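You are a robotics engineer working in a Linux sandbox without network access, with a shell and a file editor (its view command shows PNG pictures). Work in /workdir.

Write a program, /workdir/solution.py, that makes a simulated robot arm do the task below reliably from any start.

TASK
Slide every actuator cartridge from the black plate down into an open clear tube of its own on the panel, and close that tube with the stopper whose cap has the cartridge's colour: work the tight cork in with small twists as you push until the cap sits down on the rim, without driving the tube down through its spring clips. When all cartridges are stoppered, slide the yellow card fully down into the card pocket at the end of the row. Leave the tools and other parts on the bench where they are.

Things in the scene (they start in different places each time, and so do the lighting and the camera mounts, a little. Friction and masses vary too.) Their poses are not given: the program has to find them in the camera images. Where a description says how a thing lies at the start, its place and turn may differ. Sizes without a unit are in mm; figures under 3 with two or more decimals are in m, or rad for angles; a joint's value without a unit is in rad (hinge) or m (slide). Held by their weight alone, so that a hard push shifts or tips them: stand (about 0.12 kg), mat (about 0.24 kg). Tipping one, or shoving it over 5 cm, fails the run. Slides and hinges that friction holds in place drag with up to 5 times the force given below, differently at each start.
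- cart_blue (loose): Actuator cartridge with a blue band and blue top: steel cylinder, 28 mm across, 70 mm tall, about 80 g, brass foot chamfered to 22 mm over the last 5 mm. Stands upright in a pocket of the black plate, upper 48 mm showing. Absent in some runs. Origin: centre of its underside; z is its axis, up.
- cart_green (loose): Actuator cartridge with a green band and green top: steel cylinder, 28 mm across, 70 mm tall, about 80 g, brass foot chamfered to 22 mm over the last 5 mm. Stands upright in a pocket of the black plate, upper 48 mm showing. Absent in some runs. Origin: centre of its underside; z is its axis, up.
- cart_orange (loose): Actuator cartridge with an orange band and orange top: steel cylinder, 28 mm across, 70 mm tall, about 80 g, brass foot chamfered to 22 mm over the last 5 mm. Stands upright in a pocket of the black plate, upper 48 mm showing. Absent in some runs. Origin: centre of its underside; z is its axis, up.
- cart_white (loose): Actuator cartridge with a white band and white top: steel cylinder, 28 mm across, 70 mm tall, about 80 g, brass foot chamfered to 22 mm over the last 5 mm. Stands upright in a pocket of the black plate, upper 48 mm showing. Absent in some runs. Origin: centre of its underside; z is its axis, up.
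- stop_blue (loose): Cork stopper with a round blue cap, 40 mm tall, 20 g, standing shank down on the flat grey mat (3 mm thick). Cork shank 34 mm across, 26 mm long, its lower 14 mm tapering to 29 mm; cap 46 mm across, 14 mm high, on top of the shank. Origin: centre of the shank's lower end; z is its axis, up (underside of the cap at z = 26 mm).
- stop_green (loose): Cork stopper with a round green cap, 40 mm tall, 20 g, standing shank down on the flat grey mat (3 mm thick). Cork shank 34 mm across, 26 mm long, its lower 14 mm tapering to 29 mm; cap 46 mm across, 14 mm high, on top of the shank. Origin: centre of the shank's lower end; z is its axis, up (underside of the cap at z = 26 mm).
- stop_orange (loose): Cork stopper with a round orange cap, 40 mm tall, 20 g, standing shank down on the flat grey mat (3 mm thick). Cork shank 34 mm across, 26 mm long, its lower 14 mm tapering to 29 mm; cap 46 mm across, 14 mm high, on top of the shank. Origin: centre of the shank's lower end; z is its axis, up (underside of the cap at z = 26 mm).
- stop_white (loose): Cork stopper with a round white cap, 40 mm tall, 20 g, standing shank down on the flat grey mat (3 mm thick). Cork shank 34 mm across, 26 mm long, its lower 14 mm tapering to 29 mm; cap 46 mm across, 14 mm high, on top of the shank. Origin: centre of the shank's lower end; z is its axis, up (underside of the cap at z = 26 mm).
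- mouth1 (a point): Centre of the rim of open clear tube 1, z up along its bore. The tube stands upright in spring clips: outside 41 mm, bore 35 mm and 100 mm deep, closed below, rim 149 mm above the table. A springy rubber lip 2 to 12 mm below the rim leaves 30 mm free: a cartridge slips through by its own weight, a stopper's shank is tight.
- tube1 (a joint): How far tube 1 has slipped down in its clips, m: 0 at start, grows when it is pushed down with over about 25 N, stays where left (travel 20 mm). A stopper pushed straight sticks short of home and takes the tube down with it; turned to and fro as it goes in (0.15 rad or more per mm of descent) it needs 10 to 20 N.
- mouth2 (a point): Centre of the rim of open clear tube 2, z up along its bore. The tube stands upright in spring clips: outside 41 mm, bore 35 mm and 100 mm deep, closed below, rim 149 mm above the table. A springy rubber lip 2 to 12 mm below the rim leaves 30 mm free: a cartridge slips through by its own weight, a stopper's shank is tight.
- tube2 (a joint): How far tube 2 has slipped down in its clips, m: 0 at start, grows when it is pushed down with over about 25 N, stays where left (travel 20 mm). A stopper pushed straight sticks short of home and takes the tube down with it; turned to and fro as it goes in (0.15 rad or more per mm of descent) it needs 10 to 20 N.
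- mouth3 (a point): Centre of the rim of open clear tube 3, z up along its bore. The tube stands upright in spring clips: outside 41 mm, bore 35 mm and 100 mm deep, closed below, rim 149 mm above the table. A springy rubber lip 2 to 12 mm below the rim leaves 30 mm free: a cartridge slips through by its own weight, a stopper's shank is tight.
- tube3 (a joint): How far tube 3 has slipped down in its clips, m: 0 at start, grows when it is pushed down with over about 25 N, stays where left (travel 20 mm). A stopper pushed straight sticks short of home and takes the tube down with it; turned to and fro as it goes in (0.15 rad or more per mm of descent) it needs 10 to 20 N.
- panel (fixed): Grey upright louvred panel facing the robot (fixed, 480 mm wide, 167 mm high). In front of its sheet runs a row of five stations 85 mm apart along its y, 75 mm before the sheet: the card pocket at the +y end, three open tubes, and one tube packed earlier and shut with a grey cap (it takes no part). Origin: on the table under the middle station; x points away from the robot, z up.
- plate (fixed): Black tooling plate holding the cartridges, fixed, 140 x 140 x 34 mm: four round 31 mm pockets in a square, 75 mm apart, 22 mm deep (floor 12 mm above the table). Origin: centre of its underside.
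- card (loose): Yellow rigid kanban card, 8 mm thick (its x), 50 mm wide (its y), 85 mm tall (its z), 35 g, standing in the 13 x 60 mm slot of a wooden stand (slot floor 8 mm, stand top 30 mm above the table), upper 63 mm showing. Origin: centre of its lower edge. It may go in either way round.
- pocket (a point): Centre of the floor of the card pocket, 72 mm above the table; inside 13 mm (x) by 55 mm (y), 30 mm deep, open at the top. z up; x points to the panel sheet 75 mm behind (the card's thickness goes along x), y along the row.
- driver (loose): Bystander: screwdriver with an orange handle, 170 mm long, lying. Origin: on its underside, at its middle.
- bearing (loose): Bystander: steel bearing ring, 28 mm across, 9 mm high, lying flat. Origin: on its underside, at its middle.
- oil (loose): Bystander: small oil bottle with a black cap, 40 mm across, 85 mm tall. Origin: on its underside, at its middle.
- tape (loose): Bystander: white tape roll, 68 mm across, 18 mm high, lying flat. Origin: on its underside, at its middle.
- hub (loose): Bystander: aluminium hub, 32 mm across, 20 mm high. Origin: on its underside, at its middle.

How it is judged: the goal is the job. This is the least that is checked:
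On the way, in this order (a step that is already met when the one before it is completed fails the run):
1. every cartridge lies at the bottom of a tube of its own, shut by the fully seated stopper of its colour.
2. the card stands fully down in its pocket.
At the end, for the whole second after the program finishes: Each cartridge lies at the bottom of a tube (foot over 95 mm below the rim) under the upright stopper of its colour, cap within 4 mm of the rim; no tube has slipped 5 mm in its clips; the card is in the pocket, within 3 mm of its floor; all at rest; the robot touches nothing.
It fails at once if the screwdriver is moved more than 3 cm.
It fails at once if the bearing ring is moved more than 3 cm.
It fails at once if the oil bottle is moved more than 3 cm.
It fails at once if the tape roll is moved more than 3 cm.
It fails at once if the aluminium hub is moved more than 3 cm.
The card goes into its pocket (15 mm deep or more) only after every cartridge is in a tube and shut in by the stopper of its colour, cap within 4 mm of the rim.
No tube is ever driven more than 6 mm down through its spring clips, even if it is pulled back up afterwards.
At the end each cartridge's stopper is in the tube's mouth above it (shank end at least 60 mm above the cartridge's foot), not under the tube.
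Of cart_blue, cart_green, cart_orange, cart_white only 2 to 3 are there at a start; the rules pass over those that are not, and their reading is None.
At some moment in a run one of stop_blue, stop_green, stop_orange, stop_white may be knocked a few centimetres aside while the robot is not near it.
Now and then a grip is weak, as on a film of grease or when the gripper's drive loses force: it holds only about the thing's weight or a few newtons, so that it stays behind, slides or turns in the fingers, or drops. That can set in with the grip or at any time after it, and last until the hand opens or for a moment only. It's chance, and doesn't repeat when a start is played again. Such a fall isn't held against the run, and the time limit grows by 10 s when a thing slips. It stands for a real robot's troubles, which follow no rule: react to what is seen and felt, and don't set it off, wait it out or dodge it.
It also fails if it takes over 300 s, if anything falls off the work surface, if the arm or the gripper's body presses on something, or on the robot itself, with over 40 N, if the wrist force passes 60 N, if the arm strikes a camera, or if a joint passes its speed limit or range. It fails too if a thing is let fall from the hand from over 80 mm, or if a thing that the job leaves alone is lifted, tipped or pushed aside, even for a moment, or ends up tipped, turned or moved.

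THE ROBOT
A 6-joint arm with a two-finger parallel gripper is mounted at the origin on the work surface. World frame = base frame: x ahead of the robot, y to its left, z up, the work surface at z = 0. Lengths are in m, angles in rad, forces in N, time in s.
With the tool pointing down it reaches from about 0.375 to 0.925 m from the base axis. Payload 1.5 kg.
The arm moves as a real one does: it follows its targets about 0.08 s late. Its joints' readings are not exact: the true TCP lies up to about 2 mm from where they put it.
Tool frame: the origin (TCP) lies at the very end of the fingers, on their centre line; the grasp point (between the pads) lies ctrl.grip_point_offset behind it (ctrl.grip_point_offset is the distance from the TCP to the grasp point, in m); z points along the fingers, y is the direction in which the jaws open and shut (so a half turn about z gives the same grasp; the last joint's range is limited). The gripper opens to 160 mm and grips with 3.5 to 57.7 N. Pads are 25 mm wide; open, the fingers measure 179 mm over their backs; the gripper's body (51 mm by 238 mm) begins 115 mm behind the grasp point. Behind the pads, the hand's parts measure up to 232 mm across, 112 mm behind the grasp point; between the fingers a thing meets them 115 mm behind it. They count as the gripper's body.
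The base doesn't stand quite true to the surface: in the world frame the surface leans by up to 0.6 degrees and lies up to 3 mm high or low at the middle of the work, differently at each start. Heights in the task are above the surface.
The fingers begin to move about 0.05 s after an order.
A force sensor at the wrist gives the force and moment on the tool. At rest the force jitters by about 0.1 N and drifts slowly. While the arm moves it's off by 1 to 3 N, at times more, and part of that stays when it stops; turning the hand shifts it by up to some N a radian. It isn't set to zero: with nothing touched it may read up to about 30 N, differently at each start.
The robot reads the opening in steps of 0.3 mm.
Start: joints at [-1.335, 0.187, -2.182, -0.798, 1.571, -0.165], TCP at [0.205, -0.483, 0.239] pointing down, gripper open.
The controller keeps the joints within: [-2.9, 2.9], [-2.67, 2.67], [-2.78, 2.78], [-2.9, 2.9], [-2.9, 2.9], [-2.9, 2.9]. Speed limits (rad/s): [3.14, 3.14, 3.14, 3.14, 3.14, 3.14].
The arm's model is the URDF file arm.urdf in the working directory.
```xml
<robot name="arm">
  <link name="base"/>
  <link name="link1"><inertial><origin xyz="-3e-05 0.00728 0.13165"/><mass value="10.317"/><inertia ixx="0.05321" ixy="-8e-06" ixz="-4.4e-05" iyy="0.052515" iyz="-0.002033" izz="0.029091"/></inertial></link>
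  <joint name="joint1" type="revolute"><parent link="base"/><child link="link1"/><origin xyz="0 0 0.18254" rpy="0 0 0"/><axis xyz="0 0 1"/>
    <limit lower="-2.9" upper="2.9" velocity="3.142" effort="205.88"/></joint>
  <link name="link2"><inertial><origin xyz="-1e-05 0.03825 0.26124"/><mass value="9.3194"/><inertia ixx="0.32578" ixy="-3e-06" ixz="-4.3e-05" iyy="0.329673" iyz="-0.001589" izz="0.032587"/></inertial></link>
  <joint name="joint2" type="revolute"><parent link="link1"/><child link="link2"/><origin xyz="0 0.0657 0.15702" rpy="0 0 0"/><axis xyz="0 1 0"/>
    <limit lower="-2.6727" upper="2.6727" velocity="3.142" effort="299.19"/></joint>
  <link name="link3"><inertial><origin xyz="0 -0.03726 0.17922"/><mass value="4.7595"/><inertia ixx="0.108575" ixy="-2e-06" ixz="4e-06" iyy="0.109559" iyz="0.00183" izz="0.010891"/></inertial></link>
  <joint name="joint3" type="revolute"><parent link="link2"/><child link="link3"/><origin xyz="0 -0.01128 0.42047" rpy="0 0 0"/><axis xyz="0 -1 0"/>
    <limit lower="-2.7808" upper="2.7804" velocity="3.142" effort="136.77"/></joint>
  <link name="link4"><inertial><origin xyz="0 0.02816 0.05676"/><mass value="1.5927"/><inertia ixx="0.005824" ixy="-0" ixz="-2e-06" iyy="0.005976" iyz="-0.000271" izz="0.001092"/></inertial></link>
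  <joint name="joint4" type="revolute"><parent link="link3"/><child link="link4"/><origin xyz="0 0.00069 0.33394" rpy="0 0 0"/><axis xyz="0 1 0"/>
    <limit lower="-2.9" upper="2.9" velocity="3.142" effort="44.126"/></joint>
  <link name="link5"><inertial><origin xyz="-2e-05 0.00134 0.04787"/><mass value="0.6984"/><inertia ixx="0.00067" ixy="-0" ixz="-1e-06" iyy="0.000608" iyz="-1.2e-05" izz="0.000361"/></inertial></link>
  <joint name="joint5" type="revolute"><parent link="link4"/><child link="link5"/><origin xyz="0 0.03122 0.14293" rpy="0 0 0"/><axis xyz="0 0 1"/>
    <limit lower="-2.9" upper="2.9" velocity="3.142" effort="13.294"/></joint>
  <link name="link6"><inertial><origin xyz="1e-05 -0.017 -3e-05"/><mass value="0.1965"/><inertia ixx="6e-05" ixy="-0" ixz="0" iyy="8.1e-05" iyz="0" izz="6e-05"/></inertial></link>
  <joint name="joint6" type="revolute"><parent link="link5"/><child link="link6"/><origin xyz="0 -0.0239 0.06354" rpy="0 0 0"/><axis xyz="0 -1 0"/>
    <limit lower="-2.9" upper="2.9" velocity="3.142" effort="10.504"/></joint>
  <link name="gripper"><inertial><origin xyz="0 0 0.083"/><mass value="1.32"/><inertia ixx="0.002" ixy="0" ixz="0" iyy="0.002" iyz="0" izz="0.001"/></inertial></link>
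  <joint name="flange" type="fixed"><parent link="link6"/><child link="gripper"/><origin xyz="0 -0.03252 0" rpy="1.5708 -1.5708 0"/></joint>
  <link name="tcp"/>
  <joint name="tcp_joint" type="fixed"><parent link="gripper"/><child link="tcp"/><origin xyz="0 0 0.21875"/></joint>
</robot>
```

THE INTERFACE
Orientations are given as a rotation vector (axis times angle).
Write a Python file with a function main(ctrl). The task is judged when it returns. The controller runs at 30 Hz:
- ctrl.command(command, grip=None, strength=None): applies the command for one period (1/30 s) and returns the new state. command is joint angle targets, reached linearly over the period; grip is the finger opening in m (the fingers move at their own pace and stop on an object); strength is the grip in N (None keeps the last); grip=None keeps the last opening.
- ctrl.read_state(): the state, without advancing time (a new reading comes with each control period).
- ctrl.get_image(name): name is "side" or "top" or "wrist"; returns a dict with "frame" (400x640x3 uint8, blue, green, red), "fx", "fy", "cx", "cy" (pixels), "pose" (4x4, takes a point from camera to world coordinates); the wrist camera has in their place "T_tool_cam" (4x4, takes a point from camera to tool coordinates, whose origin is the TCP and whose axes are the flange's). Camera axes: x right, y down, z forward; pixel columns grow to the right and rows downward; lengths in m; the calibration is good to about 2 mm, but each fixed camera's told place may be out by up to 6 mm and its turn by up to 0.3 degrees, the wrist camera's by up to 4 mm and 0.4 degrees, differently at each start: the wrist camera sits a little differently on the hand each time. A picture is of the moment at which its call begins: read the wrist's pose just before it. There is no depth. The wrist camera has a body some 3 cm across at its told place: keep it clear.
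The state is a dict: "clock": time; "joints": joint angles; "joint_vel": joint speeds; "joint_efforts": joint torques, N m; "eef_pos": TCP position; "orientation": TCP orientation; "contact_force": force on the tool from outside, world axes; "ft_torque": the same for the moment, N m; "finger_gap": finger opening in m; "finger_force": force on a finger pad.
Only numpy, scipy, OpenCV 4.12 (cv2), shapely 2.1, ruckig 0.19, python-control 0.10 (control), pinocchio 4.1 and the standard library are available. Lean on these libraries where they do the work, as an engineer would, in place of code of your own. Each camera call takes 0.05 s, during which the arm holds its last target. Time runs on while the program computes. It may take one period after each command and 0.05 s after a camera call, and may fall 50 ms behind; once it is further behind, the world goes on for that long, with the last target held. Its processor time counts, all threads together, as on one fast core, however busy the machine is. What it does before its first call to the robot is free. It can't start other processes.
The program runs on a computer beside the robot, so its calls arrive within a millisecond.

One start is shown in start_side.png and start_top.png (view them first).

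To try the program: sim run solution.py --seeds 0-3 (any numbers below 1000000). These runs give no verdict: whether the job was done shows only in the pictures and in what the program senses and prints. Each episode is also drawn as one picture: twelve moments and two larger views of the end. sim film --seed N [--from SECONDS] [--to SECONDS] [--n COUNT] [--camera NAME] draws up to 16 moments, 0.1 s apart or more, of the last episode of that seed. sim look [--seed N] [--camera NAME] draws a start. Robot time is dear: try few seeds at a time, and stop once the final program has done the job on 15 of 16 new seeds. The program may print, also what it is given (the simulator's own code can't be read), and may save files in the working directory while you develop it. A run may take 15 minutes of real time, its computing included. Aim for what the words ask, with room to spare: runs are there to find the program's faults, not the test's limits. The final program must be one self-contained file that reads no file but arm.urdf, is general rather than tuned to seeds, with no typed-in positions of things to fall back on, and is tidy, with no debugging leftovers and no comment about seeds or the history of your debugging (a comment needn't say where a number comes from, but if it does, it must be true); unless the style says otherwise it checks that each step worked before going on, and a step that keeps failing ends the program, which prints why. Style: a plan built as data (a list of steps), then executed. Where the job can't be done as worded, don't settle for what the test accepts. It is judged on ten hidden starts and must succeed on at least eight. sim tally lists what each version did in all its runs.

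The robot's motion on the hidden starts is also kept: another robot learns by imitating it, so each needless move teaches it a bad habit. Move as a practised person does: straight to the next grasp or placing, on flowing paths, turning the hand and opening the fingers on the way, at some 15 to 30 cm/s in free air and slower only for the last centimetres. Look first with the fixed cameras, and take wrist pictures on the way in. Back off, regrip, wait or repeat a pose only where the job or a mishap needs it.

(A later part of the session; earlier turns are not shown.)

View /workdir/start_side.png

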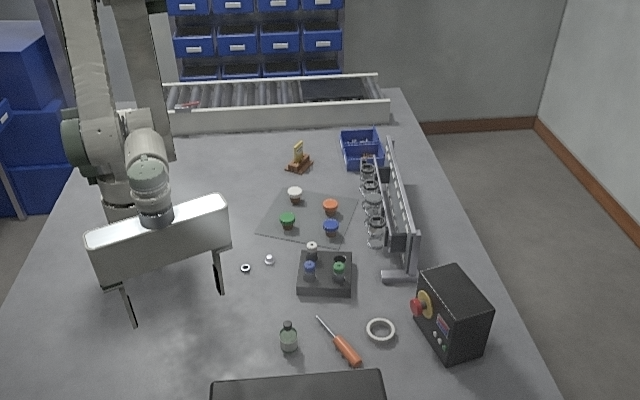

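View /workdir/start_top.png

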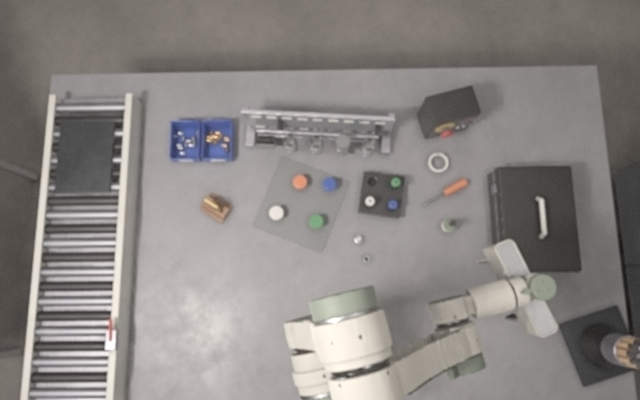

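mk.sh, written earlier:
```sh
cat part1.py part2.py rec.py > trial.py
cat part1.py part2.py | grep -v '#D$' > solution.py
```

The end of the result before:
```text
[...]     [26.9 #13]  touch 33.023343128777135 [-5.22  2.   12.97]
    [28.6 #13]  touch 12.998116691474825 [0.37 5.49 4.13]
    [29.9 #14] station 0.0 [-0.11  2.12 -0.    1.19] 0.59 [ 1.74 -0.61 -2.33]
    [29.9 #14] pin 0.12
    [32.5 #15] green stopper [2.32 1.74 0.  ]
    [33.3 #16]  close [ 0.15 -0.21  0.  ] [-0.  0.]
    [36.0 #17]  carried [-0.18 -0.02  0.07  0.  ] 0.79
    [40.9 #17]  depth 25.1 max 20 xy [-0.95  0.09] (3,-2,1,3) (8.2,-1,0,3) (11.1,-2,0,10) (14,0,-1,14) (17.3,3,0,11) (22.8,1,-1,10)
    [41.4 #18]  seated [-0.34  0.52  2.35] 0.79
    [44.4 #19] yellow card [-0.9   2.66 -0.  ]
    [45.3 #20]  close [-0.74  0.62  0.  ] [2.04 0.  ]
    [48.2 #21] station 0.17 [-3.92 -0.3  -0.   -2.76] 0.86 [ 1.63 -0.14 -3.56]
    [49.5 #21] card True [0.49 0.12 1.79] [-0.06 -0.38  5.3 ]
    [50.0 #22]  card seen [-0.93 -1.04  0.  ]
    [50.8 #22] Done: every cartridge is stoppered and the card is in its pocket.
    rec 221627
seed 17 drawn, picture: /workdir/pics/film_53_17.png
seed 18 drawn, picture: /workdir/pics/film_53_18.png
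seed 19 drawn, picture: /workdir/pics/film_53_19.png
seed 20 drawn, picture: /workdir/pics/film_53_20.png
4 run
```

```bash
cd /workdir && cat mk.sh rec.py && cat -n part1.py
```

```bash
cd /workdir && cat -n part2.py
```

```bash
cd /workdir && ls; cat dev.py v1.py v2.py t16.py; sim tally | tail -30
```

```text
cat part1.py part2.py rec.py > trial.py
cat part1.py part2.py | grep -v '#D$' > solution.py


_main = main
def main(ctrl):
    import pickle, builtins
    np.set_printoptions(precision=2, suppress=True, linewidth=200)
    shots, log = [], []
    class Rec:
        grip_point_offset = ctrl.grip_point_offset
        def read_state(s): return ctrl.read_state()
        def command(s, q, grip=None, strength=None):
            st = ctrl.command(q, grip=grip, strength=strength); log.append((q, grip, st)); return st
        def get_image(s, n):
            st = ctrl.read_state(); im = ctrl.get_image(n); shots.append(dict(im, name=n, state=st, tick=len(log))); return im
    globals()["print"] = lambda *a: builtins.print(f"[{ctrl.read_state()['clock']:.1f} #{len(shots)-1}]", *a)
    try:
        _main(Rec())
    finally:
        k = int(abs(shots[0]["pose"][0, 3]) * 1e6); builtins.print("rec", k)
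        pickle.dump((shots, log), open(f"runs/{k}.pkl", "wb"))
     1	"""Pack actuator cartridges into tubes, stopper them by colour, then file the card.
     2	
     3	The top camera gives a rough layout, from which a plan (a list of steps) is built.
     4	The wrist camera, calibrated against the finger pads, corrects each target on the
     5	way in; the force sensor guides the last millimetres.  Lengths are in metres.
     6	"""
     7	import itertools
     8	from collections import defaultdict, deque
     9	from dataclasses import dataclass
    10	from typing import Callable, NamedTuple
    11	
    12	import cv2
    13	import numpy as np
    14	import pinocchio as pin
    15	from ruckig import InputParameter, Ruckig, Trajectory
    16	from scipy.optimize import least_squares
    17	from scipy.spatial.transform import Rotation
    18	from shapely import MultiPoint, Point, affinity, box, contains_xy, unary_union
    19	
    20	DT = 1 / 30
    21	X, Y, Z, YAW = np.eye(4)      # directions in which a pose (x, y, z, yaw) can change
    22	COLOURS = ("blue", "green", "orange", "white")
    23	
    24	# The panel, in its own frame.
    25	TUBE_STATIONS = (0.085, 0.0, -0.085, -0.170)
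    26	POCKET_STATION = 0.170
    27	TUBE_DEPTH = 0.100
    28	RIM_Z, RIM_RADIUS, BORE_RADIUS, LIP_RADIUS = 0.149, 0.0205, 0.0175, 0.015
    29	POCKET_FLOOR_Z, POCKET_TOP_Z = 0.072, 0.102
    30	PANEL_TOP_Z = 0.167
    31	SHEET_RAIL = (0.077, 0.089, 0.246, PANEL_TOP_Z)     # x from, x to, half length, z
    32	CLIP_RAIL = (0.0295, 0.0355, 0.197, 0.129)
    33	
    34	CAP_RADIUS, CAP_HEIGHT, SHANK_LENGTH = 0.023, 0.014, 0.026
    35	BAND_HEIGHT, PIN_RADIUS = 0.019, 0.004      # a cartridge's coloured band, and the pin on its top
    36	CARD_THICKNESS, CARD_WIDTH = 0.008, 0.050
    37	PLATE_PITCH = 0.075
    38	BOTTLE_RADIUS, BOTTLE_HEIGHT = 0.020, 0.085
    39	
    40	
    41	class Kind(NamedTuple):
    42	    """What the parts of one sort have in common."""
    43	    name: str
    44	    height: float
    45	    top_z: float        # height of its top where it starts
    46	    width: float        # between the pads
    47	    bite: float         # how far below its top the fingertips go
    48	    opening: float
    49	    strength: float
    50	
    51	
    52	CARTRIDGE = Kind("cartridge", 0.070, 0.082, 0.028, 0.024, 0.052, 40.0)
    53	STOPPER = Kind("stopper", 0.040, 0.043, 0.046, 0.014, 0.068, 55.0)
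    54	CARD = Kind("card", 0.085, 0.093, 0.008, 0.024, 0.034, 35.0)
    55	
    56	
    57	@dataclass(eq=False)
    58	class Part:
    59	    kind: Kind
    60	    colour: str
    61	    top: np.ndarray                 # centre of its top face
    62	    yaw: float = 0.0                # direction of the card's width
    63	    level: float = 0.0              # height of its top above the bench
    64	    eye: np.ndarray | None = None   # where the wrist camera last saw it from
    65	    moved: bool = False
    66	
    67	    def __post_init__(self):
    68	        self.level = self.level or self.kind.top_z
    69	
    70	    def __str__(self):
    71	        return f"{self.colour} {self.kind.name}"
    72	
    73	
    74	class Mishap(Exception):
    75	    """A step did not work; it may be tried again."""
    76	
    77	
    78	# ------------------------------------------------------------------ geometry
    79	
    80	def transform(position, rotvec):
    81	    T = np.eye(4)
    82	    T[:3, :3], T[:3, 3] = cv2.Rodrigues(np.asarray(rotvec, float))[0], position
    83	    return T
    84	
    85	
    86	def placed(pose):
    87	    """Frame of an upright thing at pose (x, y, z, yaw)."""
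    88	    return transform(pose[:3], (0, 0, pose[3]))
    89	
    90	
    91	def apply(T, points):
    92	    return np.asarray(points) @ T[:3, :3].T + T[:3, 3]
    93	
    94	
    95	def wrap(angle, period=2 * np.pi):
    96	    return (angle + period / 2) % period - period / 2
    97	
    98	
    99	class Outline(NamedTuple):
   100	    """Points on a thing's visible edges, each with a second point just outside."""
   101	    points: np.ndarray
   102	    outside: np.ndarray
   103	    sign: np.ndarray    # +1 brighter inside, -1 darker inside, 0 either
   104	
   105	    def __add__(self, other):
   106	        return Outline(*map(np.concatenate, zip(self, other)))
   107	
   108	    def only(self, keep):
   109	        return Outline(*(a[keep] for a in self))
   110	
   111	    def moved(self, T):
   112	        return Outline(apply(T, self.points), apply(T, self.outside), self.sign)
   113	
   114	
   115	def circle(centre, radius, count=32):
   116	    angle = np.linspace(0, 2 * np.pi, count, endpoint=False)
   117	    out = np.c_[np.cos(angle), np.sin(angle), np.zeros(count)]
   118	    return Outline(centre + radius * out, centre + (radius + 1e-3) * out, np.zeros(count))
   119	
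   120	
   121	def segment(a, b, out, sign, count):
   122	    points = np.linspace(a, b, 2 * count + 1)[1::2]
   123	    return Outline(points, points + 1e-3 * np.array(out), np.full(count, sign))
   124	
   125	
   126	def rectangle(x0, x1, y0, y1, z, sign, along_y, along_x):
   127	    return (segment((x0, y0, z), (x0, y1, z), (-1, 0, 0), sign, along_y)
   128	            + segment((x1, y0, z), (x1, y1, z), (1, 0, 0), sign, along_y)
   129	            + segment((x0, y0, z), (x1, y0, z), (0, -1, 0), sign, along_x)
   130	            + segment((x0, y1, z), (x1, y1, z), (0, 1, 0), sign, along_x))
   131	
   132	
   133	def rail_outline(rail):
   134	    x0, x1, half, z = rail
   135	    return rectangle(x0, x1, -half, half, z, 1, 14, 3)
   136	
   137	
   138	def mouth_outline(centre, eye):
   139	    """An open tube's rim and the four dark pads of its lip, as seen from eye."""
   140	    outline = circle(centre, RIM_RADIUS, 24) + circle(centre, BORE_RADIUS, 24)
   141	    for out in np.array([(1, 0, 0), (0, 1, 0), (-1, 0, 0), (0, -1, 0)]):
   142	        face_shows = (eye - centre) @ out < LIP_RADIUS
   143	        middle = centre + LIP_RADIUS * out - (0, 0, 0.012 if face_shows else 0.002)
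   144	        half = 0.005 * np.array([-out[1], out[0], 0])
   145	        outline += segment(middle - half, middle + half, -out, -1, 5)
   146	    return outline
   147	
   148	
   149	def pocket_outline():
   150	    return rectangle(-0.0065, 0.0065, POCKET_STATION - 0.0275, POCKET_STATION + 0.0275,
   151	                     POCKET_TOP_Z, -1, 6, 3)
   152	
   153	
   154	def card_outline():
   155	    return rectangle(-CARD_WIDTH / 2, CARD_WIDTH / 2, -CARD_THICKNESS / 2, CARD_THICKNESS / 2,
   156	                     0, 0, 5, 14)
   157	
   158	
   159	def pad_outline(gap, side):
   160	    """The dark pad of one finger in the tool frame, as the wrist camera sees it."""
   161	    half, tip, root = 0.0113, -0.0021, -0.0689
   162	    face = side * (gap / 2 + (0.00085 if side > 0 else 0.0))    # one pad is studded
   163	    back = side * (gap / 2 + 0.0024)
   164	    return (segment((half, face, tip), (-half, face, tip), (0, -side, 1), -1, 10)
   165	            + segment((-half, face, tip), (-half, face, root), (-1, -side, 0), -1, 12)
   166	            + segment((-half, back, root), (half, back, root), (0, side, -1), -1, 10)
   167	            + segment((half, back, root), (half, back, tip), (1, side, 0), -1, 12))
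   168	
   169	
   170	# -------------------------------------------------------------------- vision
   171	
   172	class View:
   173	    """One picture, scaled so that the bench is a neutral grey of 1, and its camera."""
   174	
   175	    def __init__(self, shot, pose):
   176	        frame = shot["frame"]
   177	        grey = np.median(frame[::8, ::8].reshape(-1, 3), axis=0)
   178	        self.image = cv2.multiply(frame, (*(1 / grey), 0), dtype=cv2.CV_32F)
   179	        self.focal = np.array([shot["fx"], shot["fy"]])
   180	        self.centre = np.array([shot["cx"], shot["cy"]])
   181	        self.pose, self.eye = pose, pose[:3, 3]
   182	        self.hidden = Point()       # the part of the picture that the hand covers
   183	
   184	    def project(self, points):
   185	        local = (points - self.eye) @ self.pose[:3, :3]
   186	        return local[..., :2] / local[..., 2:] * self.focal + self.centre
   187	
   188	    def shows(self, points, margin=4):
   189	        uv = self.project(points)
   190	        inside = np.all((uv > margin) & (uv < np.array(self.image.shape[1::-1]) - margin), axis=-1)
   191	        return inside & ~contains_xy(self.hidden, uv[..., 0], uv[..., 1])
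   192	
   193	    def visible(self, outline, pose):
   194	        return outline.only(self.shows(apply(placed(pose), outline.points)))
   195	
   196	    def sample(self, uv):
   197	        return cv2.remap(self.image, uv.astype(np.float32), None, cv2.INTER_LINEAR,
   198	                         borderMode=cv2.BORDER_REPLICATE)
   199	
   200	    def colours_at(self, points):
   201	        return self.sample(self.project(points)[None])[0]
   202	
   203	    def plan_view(self, centre, half_size, step):
   204	        """The picture resampled on a level grid about centre, and that grid."""
   205	        dx, dy = (np.arange(-h, h, step) for h in half_size)
   206	        grid = centre + np.stack(np.meshgrid(dx, dy, [0.0], indexing="ij"), axis=-1)[:, :, 0]
   207	        return self.sample(self.project(grid)), grid
   208	
   209	    def normals(self, outline):
   210	        """Pixels of an outline's points and their outward unit normals."""
   211	        uv = self.project(outline.points)
   212	        out = self.project(outline.outside) - uv
   213	        return uv, out / np.linalg.norm(out, axis=-1, keepdims=True)
   214	
   215	    def contrast(self, uv, normal, sign):
   216	        step = self.sample(uv - 0.7 * normal) - self.sample(uv + 0.7 * normal)
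   217	        third = np.full(3, 1 / 3, np.float32)
   218	        return np.where(sign == 0, np.sqrt(step ** 2 @ third), sign * (step @ third))
   219	
   220	    def search(self, outline, pose, *axes):
   221	        """The pose (x, y, z, yaw) that lays the outline best on the picture's edges, and its
   222	        score, over a small grid about pose; axes are (direction, half range, step)."""
   223	        model = outline.moved(placed(pose))
   224	        uv, normal = self.normals(model)
   225	        directions = np.array([axis[0] for axis in axes])
   226	        slopes = [(self.project(apply(placed(pose + 1e-3 * d), outline.points)) - uv) / 1e-3 for d in directions]
   227	        offsets = np.array(list(itertools.product(*(np.arange(-r, r + s / 2, s) for _, r, s in axes))))
   228	        shifted = (uv + np.tensordot(offsets, slopes, 1)).astype(np.float32)
   229	        scores = np.clip(self.contrast(shifted, normal.astype(np.float32), outline.sign), -0.12, 0.12).mean(1)
   230	        return pose + offsets[scores.argmax()] @ directions, scores.max()
   231	
   232	    def fit(self, outline, frame_of, start, spread, reaches=(2.0, 1.5)):
   233	        """Adjust parameters until the outline, moved by frame_of(parameters), lies on
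   234	        the nearest edges.  Returns them and the share of the outline that agrees."""
   235	        start, spread = np.array(start, float), np.array(spread)
   236	        value = start
   237	        for reach in reaches:
   238	            model = outline.moved(frame_of(value))
   239	            uv, normal = self.normals(model)
   240	            along = np.arange(-reach - 0.25, reach + 0.3, 0.25)[:, None]
   241	            strength = self.contrast(uv + along[..., None] * normal, normal, model.sign)
   242	            peak = strength.argmax(0)
   243	            found = (peak > 0) & (peak < len(along) - 1) & (strength.max(0) > 0.03)
   244	            slopes = [self.project(apply(frame_of(value + d), outline.points)) - uv
   245	                      for d in np.diag(spread)]
   246	            A = np.vstack([(np.array(slopes) * normal).sum(-1).T[found] / 0.4, np.eye(len(spread))])
   247	            b = np.r_[along[peak[found], 0] / 0.4, (start - value) / spread]
   248	            result = least_squares(lambda x: A @ x - b, np.zeros(len(spread)), lambda x: A,
   249	                                   loss="cauchy", max_nfev=10)
   250	            value = value + result.x * spread
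   251	        return value, np.sum(np.abs(result.fun[:found.sum()]) < 2.5) / len(found)
   252	
   253	
   254	def tint(image, colour):
   255	    """How strongly each pixel shows a colour."""
   256	    b, g, r = np.moveaxis(image, -1, 0)
   257	    if colour == "blue":
   258	        return b - np.maximum(g, r)
   259	    if colour == "green":
   260	        return 1.6 * (g - np.maximum(b, r))
   261	    if colour == "orange":
   262	        return np.minimum(r - g, 0.7 * (r - b))
   263	    if colour == "brown":
   264	        return np.minimum(r - g, g - b)
   265	    if colour == "yellow":
   266	        return g - b - np.maximum(r - g, 0)
   267	    return 0.6 * (np.minimum(np.minimum(b, g), r) - 1)
   268	
   269	
   270	def ring_kernel(inner, outer, step):
   271	    n = int(np.ceil(outer / step))
   272	    distance = np.hypot(*np.mgrid[-n:n + 1, -n:n + 1]) * step
   273	    return ((distance >= inner) & (distance <= outer)).astype(np.uint8)
   274	
   275	
   276	def ring_mean(shade, inner, outer, step):
   277	    kernel = ring_kernel(inner, outer, step).astype(np.float32)
   278	    return cv2.filter2D(shade, -1, kernel / kernel.sum())
   279	
   280	
   281	def bar_kernel(length, width, yaw, step, size):
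   282	    """A soft-edged bar whose weights add up to 1."""
   283	    x, y = np.mgrid[-size:size + 1, -size:size + 1] * step
   284	    along, across = x * np.cos(yaw) + y * np.sin(yaw), y * np.cos(yaw) - x * np.sin(yaw)
   285	    bar = np.clip(np.minimum(length / 2 - abs(along), width / 2 - abs(across)) / step + 0.5, 0, 1)
   286	    return (bar / bar.sum()).astype(np.float32)
   287	
   288	
   289	def peak_of(score):
   290	    return np.unravel_index(score.argmax(), score.shape)
   291	
   292	
   293	def disc_score(shade, radius, step):
   294	    """High where a disc of this radius shows the shade and its surroundings do not."""
   295	    slack = 0.002 + 1.3 * step
   296	    inside = cv2.erode(shade, ring_kernel(0.4 * radius, radius - slack, step))
   297	    return inside - cv2.dilate(shade, ring_kernel(radius + 1.6 * slack, radius + 1.6 * slack + step, step))
   298	
   299	
   300	def blob_score(shade, radius, step):
   301	    """Like disc_score, but on averages, so that a partly hidden disc still counts."""
   302	    return (ring_mean(shade, 0.3 * radius, 0.85 * radius, step)
   303	            - ring_mean(shade, 1.15 * radius, 1.5 * radius, step))
   304	
   305	
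   306	# ------------------------------------------------- the layout, from the top camera
   307	
   308	WORK_CENTRE, WORK_HALF_SIZE, COARSE = (0.54, 0.0), (0.36, 0.60), 0.003
   309	
   310	
   311	def work_area(view, z):
   312	    return view.plan_view(np.r_[WORK_CENTRE, z], WORK_HALF_SIZE, COARSE)
   313	
   314	
   315	def find_panel(view):
   316	    """Pose (x, y, z, yaw) of the panel, from its two bright rails and dark pocket."""
   317	    image, grid = work_area(view, PANEL_TOP_Z)
   318	    grey = image.mean(2)
   319	    ridge = np.clip(grey - np.maximum(np.roll(grey, 4, 0), np.roll(grey, -4, 0)), -0.1, 0.2)
   320	    middle = (grey.shape[1] / 2, grey.shape[0] / 2)
   321	    lines = []
   322	    for yaw in np.arange(-0.4, 0.4, 0.0125):
   323	        warp = cv2.getRotationMatrix2D(middle, np.degrees(yaw), 1)
   324	        turned = cv2.warpAffine(ridge, warp, grey.shape[::-1], flags=cv2.WARP_INVERSE_MAP | cv2.INTER_LINEAR)
   325	        score = cv2.blur(turned, (int(2 * SHEET_RAIL[2] / COARSE), 1))
   326	        row, column = peak_of(score)
   327	        lines.append((score.max(), yaw, *(warp @ (column, row, 1))[::-1]))
   328	    _, yaw, row, column = max(lines)
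   329	    line = np.r_[grid[0, 0, :2] + COARSE * np.array([row, column]), 0, yaw]
   330	    outline = rail_outline(SHEET_RAIL) + rail_outline(CLIP_RAIL) + pocket_outline()
   331	    poses = []
   332	    for rail in (SHEET_RAIL, CLIP_RAIL):      # the brightest line may be either rail
   333	        pose = np.r_[apply(placed(line), (-(rail[0] + rail[1]) / 2, 0, 0)), yaw]
   334	        pose, _ = view.search(outline, pose, (X, 0.015, 0.003), (Y, 0.06, 0.003))
   335	        poses.append(view.search(outline, pose, (X, 0.003, 0.001), (Y, 0.006, 0.002), (YAW, 0.015, 0.005)))
   336	    return max(poses, key=lambda found: found[1])[0]
   337	
   338	
   339	def roughness(view, panel, station):
   340	    """How much the picture varies where a cap would be on a station: little if one is."""
   341	    centre = apply(placed(panel), (0, station, RIM_Z + CAP_HEIGHT))
   342	    points = np.vstack([circle(centre, r, 16).points for r in (0.005, 0.010, 0.015)])
   343	    grey = view.colours_at(points).mean(1)
   344	    return grey.std() / grey.mean()
   345	
   346	
   347	def fit_the_plate(parts):
   348	    """Whether parts of different colours stand as the plate's pockets would hold them."""
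   349	    gaps = sorted(np.linalg.norm(a.top - b.top) for a, b in itertools.combinations(parts, 2))
   350	    patterns = ([1], [2 ** 0.5]) if len(parts) == 2 else ([1, 1, 2 ** 0.5],)
   351	    return (len({part.colour for part in parts}) == len(parts)
   352	            and any(np.allclose(gaps, PLATE_PITCH * np.array(p), atol=0.009) for p in patterns))
   353	
   354	
   355	def find_cartridges(view):
   356	    """The best group of small coloured discs on a dark ground that fits the plate."""
   357	    image, grid = work_area(view, CARTRIDGE.top_z)
   358	    darkness = 1.1 - ring_mean(image.max(2), 0.019, 0.028, COARSE)
   359	    candidates = []
   360	    for colour in COLOURS:
   361	        shade = tint(image, colour)
   362	        around = cv2.dilate(shade, ring_kernel(0.024, 0.027, COARSE))
   363	        score = (ring_mean(shade, 0.003, 0.010, COARSE) - np.maximum(around, 0) - 0.1) * (darkness > 0.1)
   364	        for _ in range(3):
   365	            peak = peak_of(score)
   366	            if score[peak] > 0:
   367	                candidates.append((score[peak] * darkness[peak], Part(CARTRIDGE, colour, grid[peak])))
   368	            score[np.linalg.norm(grid - grid[peak], axis=2) < 0.04] = 0
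   369	    groups = [tuple(zip(*group)) for size in (2, 3) for group in itertools.combinations(candidates, size)]
   370	    groups = [(sum(scores), parts) for scores, parts in groups if fit_the_plate(parts)]
   371	    return list(max(groups, key=lambda group: group[0], default=(0, ()))[1])
   372	
   373	
   374	def find_bottle(view):
   375	    """Where the oil bottle stands: a black cap on a pale green body."""
   376	    image, grid = work_area(view, BOTTLE_HEIGHT)
   377	    cap = np.maximum(blob_score(-image.max(2), 0.010, COARSE), 0)
   378	    green = tint(image, "green")
   379	    body = cv2.blur(np.clip(green, 0, 0.08), (13, 13)) * (cv2.dilate(green, np.ones((13, 13))) < 0.25)
   380	    return grid[peak_of(cap * body)]
   381	
   382	
   383	def find_stoppers(view, cartridges):
   384	    image, grid = work_area(view, STOPPER.top_z)
   385	    parts = []
   386	    for colour in COLOURS:
   387	        score = disc_score(tint(image, colour), CAP_RADIUS, COARSE)
   388	        for cartridge in cartridges:
   389	            score[np.linalg.norm(grid - cartridge.top, axis=2) < 0.06] = 0
   390	        if score.max() > 0.08:
   391	            parts.append(Part(STOPPER, colour, grid[peak_of(score)]))
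   392	    return parts
   393	
   394	
   395	def card_in(image, grid, step, yaws):
   396	    """The bright yellow bar that is the card's top edge: (score, position, yaw)."""
   397	    yellow = np.maximum(tint(image, "yellow"), 0) * image[..., 1]
   398	    size = int(0.045 / step)
   399	    bars = []
   400	    for yaw in yaws:
   401	        kernel = (bar_kernel(CARD_WIDTH, CARD_THICKNESS, yaw, step, size)
   402	                  - bar_kernel(CARD_WIDTH + 0.012, 3 * CARD_THICKNESS, yaw, step, size))
   403	        score = cv2.filter2D(yellow, -1, kernel)
   404	        bars.append((score.max(), tuple(grid[peak_of(score)]), yaw))
   405	    return max(bars)
   406	
   407	
   408	def find_card(view):
   409	    """The card: yellow, on the brown stand, and not among the brass in the blue bins."""
   410	    image, grid = work_area(view, CARD.top_z)
   411	    near = lambda shade, size: cv2.blur(np.maximum(shade, 0), (int(size / COARSE),) * 2)
   412	    score = (near(tint(image, "yellow"), 0.02) * near(tint(image, "brown"), 0.07) ** 2
   413	             * (near(tint(image, "blue"), 0.07) < 0.04) * near(image[..., 1], 0.07))
   414	    patch = view.plan_view(grid[peak_of(score)], (0.06, 0.06), 0.0015)
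   415	    score, top, yaw = card_in(*patch, 0.0015, np.arange(0, np.pi, 0.05))
   416	    return Part(CARD, "yellow", np.array(top), yaw) if score > 0.02 else None
   417	
   418	
   419	# --------------------------------------------------- close looks, with the wrist camera
   420	
   421	def calibrate_wrist_camera(shot, gap):
   422	    """The camera's true place on the hand, from where it sees the finger pads."""
   423	    told = shot["T_tool_cam"]
   424	    view = View(shot, told)
   425	    view.image = np.log(view.image + 0.1) / 2
   426	    pads = [pad_outline(gap, side) for side in (-1, 1)]
   427	    shifts = []
   428	    for pad in pads:
   429	        pose, _ = view.search(pad, np.zeros(4), (X, 0.008, 0.0007), (Y, 0.010, 0.0007))
   430	        shifts.append(pose[:3])
   431	    matched = np.vstack([view.project(pad.points + s) for pad, s in zip(pads, shifts)])
   432	    both = pads[0] + pads[1]
   433	    spread = np.array([0.0023] * 3 + [0.004] * 3)
   434	
   435	    def frame_of(error):
   436	        return told @ np.linalg.inv(told @ transform(error[:3], error[3:]))
   437	
   438	    def misfit(x):
   439	        return np.r_[(view.project(apply(frame_of(x * spread), both.points)) - matched).ravel() / 4, x]
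   440	
   441	    error = least_squares(misfit, np.zeros(6)).x * spread
   442	    error, agreement = view.fit(both, frame_of, error, spread, (3.0, 2.0, 1.5))
   443	    return told @ transform(error[:3], error[3:]), agreement
   444	
   445	
   446	def top_outline(view, kind, top):
   447	    """Outline of an upright part's coloured top, about that top's centre."""
   448	    if kind is CARD:
   449	        return card_outline()
   450	    if kind is STOPPER:
   451	        outline, band = circle(np.array([0, 0, -0.0005]), CAP_RADIUS - 0.0003, 48), CAP_HEIGHT - 0.0015
   452	    else:
   453	        outline, band = circle(np.array([0, 0, -0.001]), kind.width / 2), BAND_HEIGHT - 0.001
   454	    facing = outline.points[:, :2] @ (view.eye - top)[:2] > (kind.width / 2) ** 2
   455	    for points in outline[:2]:      # on the camera's side the lower edge is the clear one
   456	        points[facing, 2] -= band
   457	    return outline if kind is STOPPER else outline + circle(np.zeros(3), PIN_RADIUS, 20)
   458	
   459	
   460	def fit_top(view, kind, pose, slack, least=0.5):
   461	    """Pose (x, y, z, yaw) of an upright part's top within slack of a guess, or None."""
   462	    whole = top_outline(view, kind, pose[:3])
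   463	    outline = view.visible(whole, pose)
   464	    if len(outline.sign) < 0.6 * len(whole.sign):
   465	        return None
   466	    axes = [(X, slack, 0.001), (Y, slack, 0.001)] + [(YAW, 0.09, 0.045)] * (kind is CARD)
   467	    pose, _ = view.search(outline, pose, *axes)
   468	    pose, agreement = view.fit(outline, placed, pose, (0.003, 0.003, 1e-6, 0.1 if kind is CARD else 1e-6))
   469	    return pose if agreement > least else None
   470	
   471	
   472	def locate_card(view, card, reach):
   473	    """The end of the card that faces the camera shows yellow all the way down,
   474	    so its place along its width is taken from the far end of the yellow."""
   475	    image, grid = view.plan_view(card.top, (reach + 0.04,) * 2, 0.002)
   476	    score, top, yaw = card_in(image, grid, 0.002, card.yaw + np.arange(-0.3, 0.31, 0.1))
   477	    if score < 0.02:
   478	        return None
   479	    away = np.array([np.cos(yaw), np.sin(yaw), 0])
   480	    away *= np.sign(away @ (top - view.eye))
   481	    steps = np.arange(0, 0.07, 0.001)
   482	    across = np.outer(np.linspace(-0.002, 0.002, 5), (-away[1], away[0], 0))
   483	    yellow = tint(view.sample(view.project(top + np.outer(steps, away)[:, None] + across)), "yellow").max(1)
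   484	    end = steps[np.argmax(yellow < 0.3 * yellow[:10].mean())]
   485	    return fit_top(view, CARD, np.r_[top + (end - CARD_WIDTH / 2) * away, yaw], 0.004)
   486	
   487	
   488	def locate(view, part, reach, least=0.5):
   489	    """Pose of an upright part's top within reach of where it was, or None."""
   490	    if part.kind is CARD:
   491	        return locate_card(view, part, reach)
   492	    step = 0.002 if reach < 0.05 else 0.003
   493	    image, grid = view.plan_view(part.top, (reach + 0.04,) * 2, step)
   494	    shade = tint(image, part.colour)
   495	    scores = blob_score(shade if part.colour == "white" else np.maximum(shade, 0), part.kind.width / 2, step)
   496	    scores[np.linalg.norm(grid - part.top, axis=2) > reach] = 0
   497	    for _ in range(2):
   498	        top = grid[peak_of(scores)]
   499	        pose = fit_top(view, part.kind, np.r_[top, 0], 0.007, least) if scores.max() > 0.05 else None
   500	        if pose is not None:
   501	            return pose
   502	        scores[np.linalg.norm(grid - top, axis=2) < 0.025] = 0
   503	    return None
   504	
   505	
   506	def panel_outline(open_stations, eye):
   507	    x0, x1, half, z = CLIP_RAIL
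   508	    outline = rectangle(x0, x1, -half, half, z, 1, 32, 2) + pocket_outline()
   509	    for station in open_stations:
   510	        outline += mouth_outline(np.array([0, station, RIM_Z]), eye)
   511	    return outline
   512	
   513	
   514	def along_sight(point, eye, z):
   515	    """The point at height z on the line of sight from eye through point."""
   516	    return eye + (point - eye) * (z - eye[2]) / (point[2] - eye[2])
   517	
   518	
   519	class Bench:
   520	    """The plane of the work surface, triangulated from parts seen from several places."""
   521	
   522	    def __init__(self):
   523	        self.plane = np.zeros(3)    # height at the middle of the work, slopes along x and y
   524	        self.sights = defaultdict(list)
   525	
   526	    def height(self, point):
   527	        return self.plane @ np.r_[1, point[:2] - WORK_CENTRE]
   528	
   529	    def note(self, part):
   530	        slant = (part.top - part.eye)[:2] / (part.top - part.eye)[2]
   531	        self.sights[part].append(np.r_[along_sight(part.top, part.eye, part.level)[:2], slant])
   532	
   533	    def refit(self):
   534	        spread = np.array([0.002, 0.006, 0.006])
   535	        rows, misses = [np.eye(3)], [np.zeros(3)]
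   536	        for sights in map(np.array, self.sights.values()):
   537	            apart = (sights - sights.mean(0)) / 0.0006
   538	            rows.append(np.outer(apart[:, 2:], np.r_[1, sights[0, :2] - WORK_CENTRE] * spread))
   539	            misses.append(apart[:, :2].ravel())
   540	        A, b = np.vstack(rows), np.concatenate(misses)
   541	        self.plane = spread * least_squares(lambda x: A @ x + b, self.plane / spread, lambda x: A,
   542	                                            loss="soft_l1", max_nfev=15).x
```

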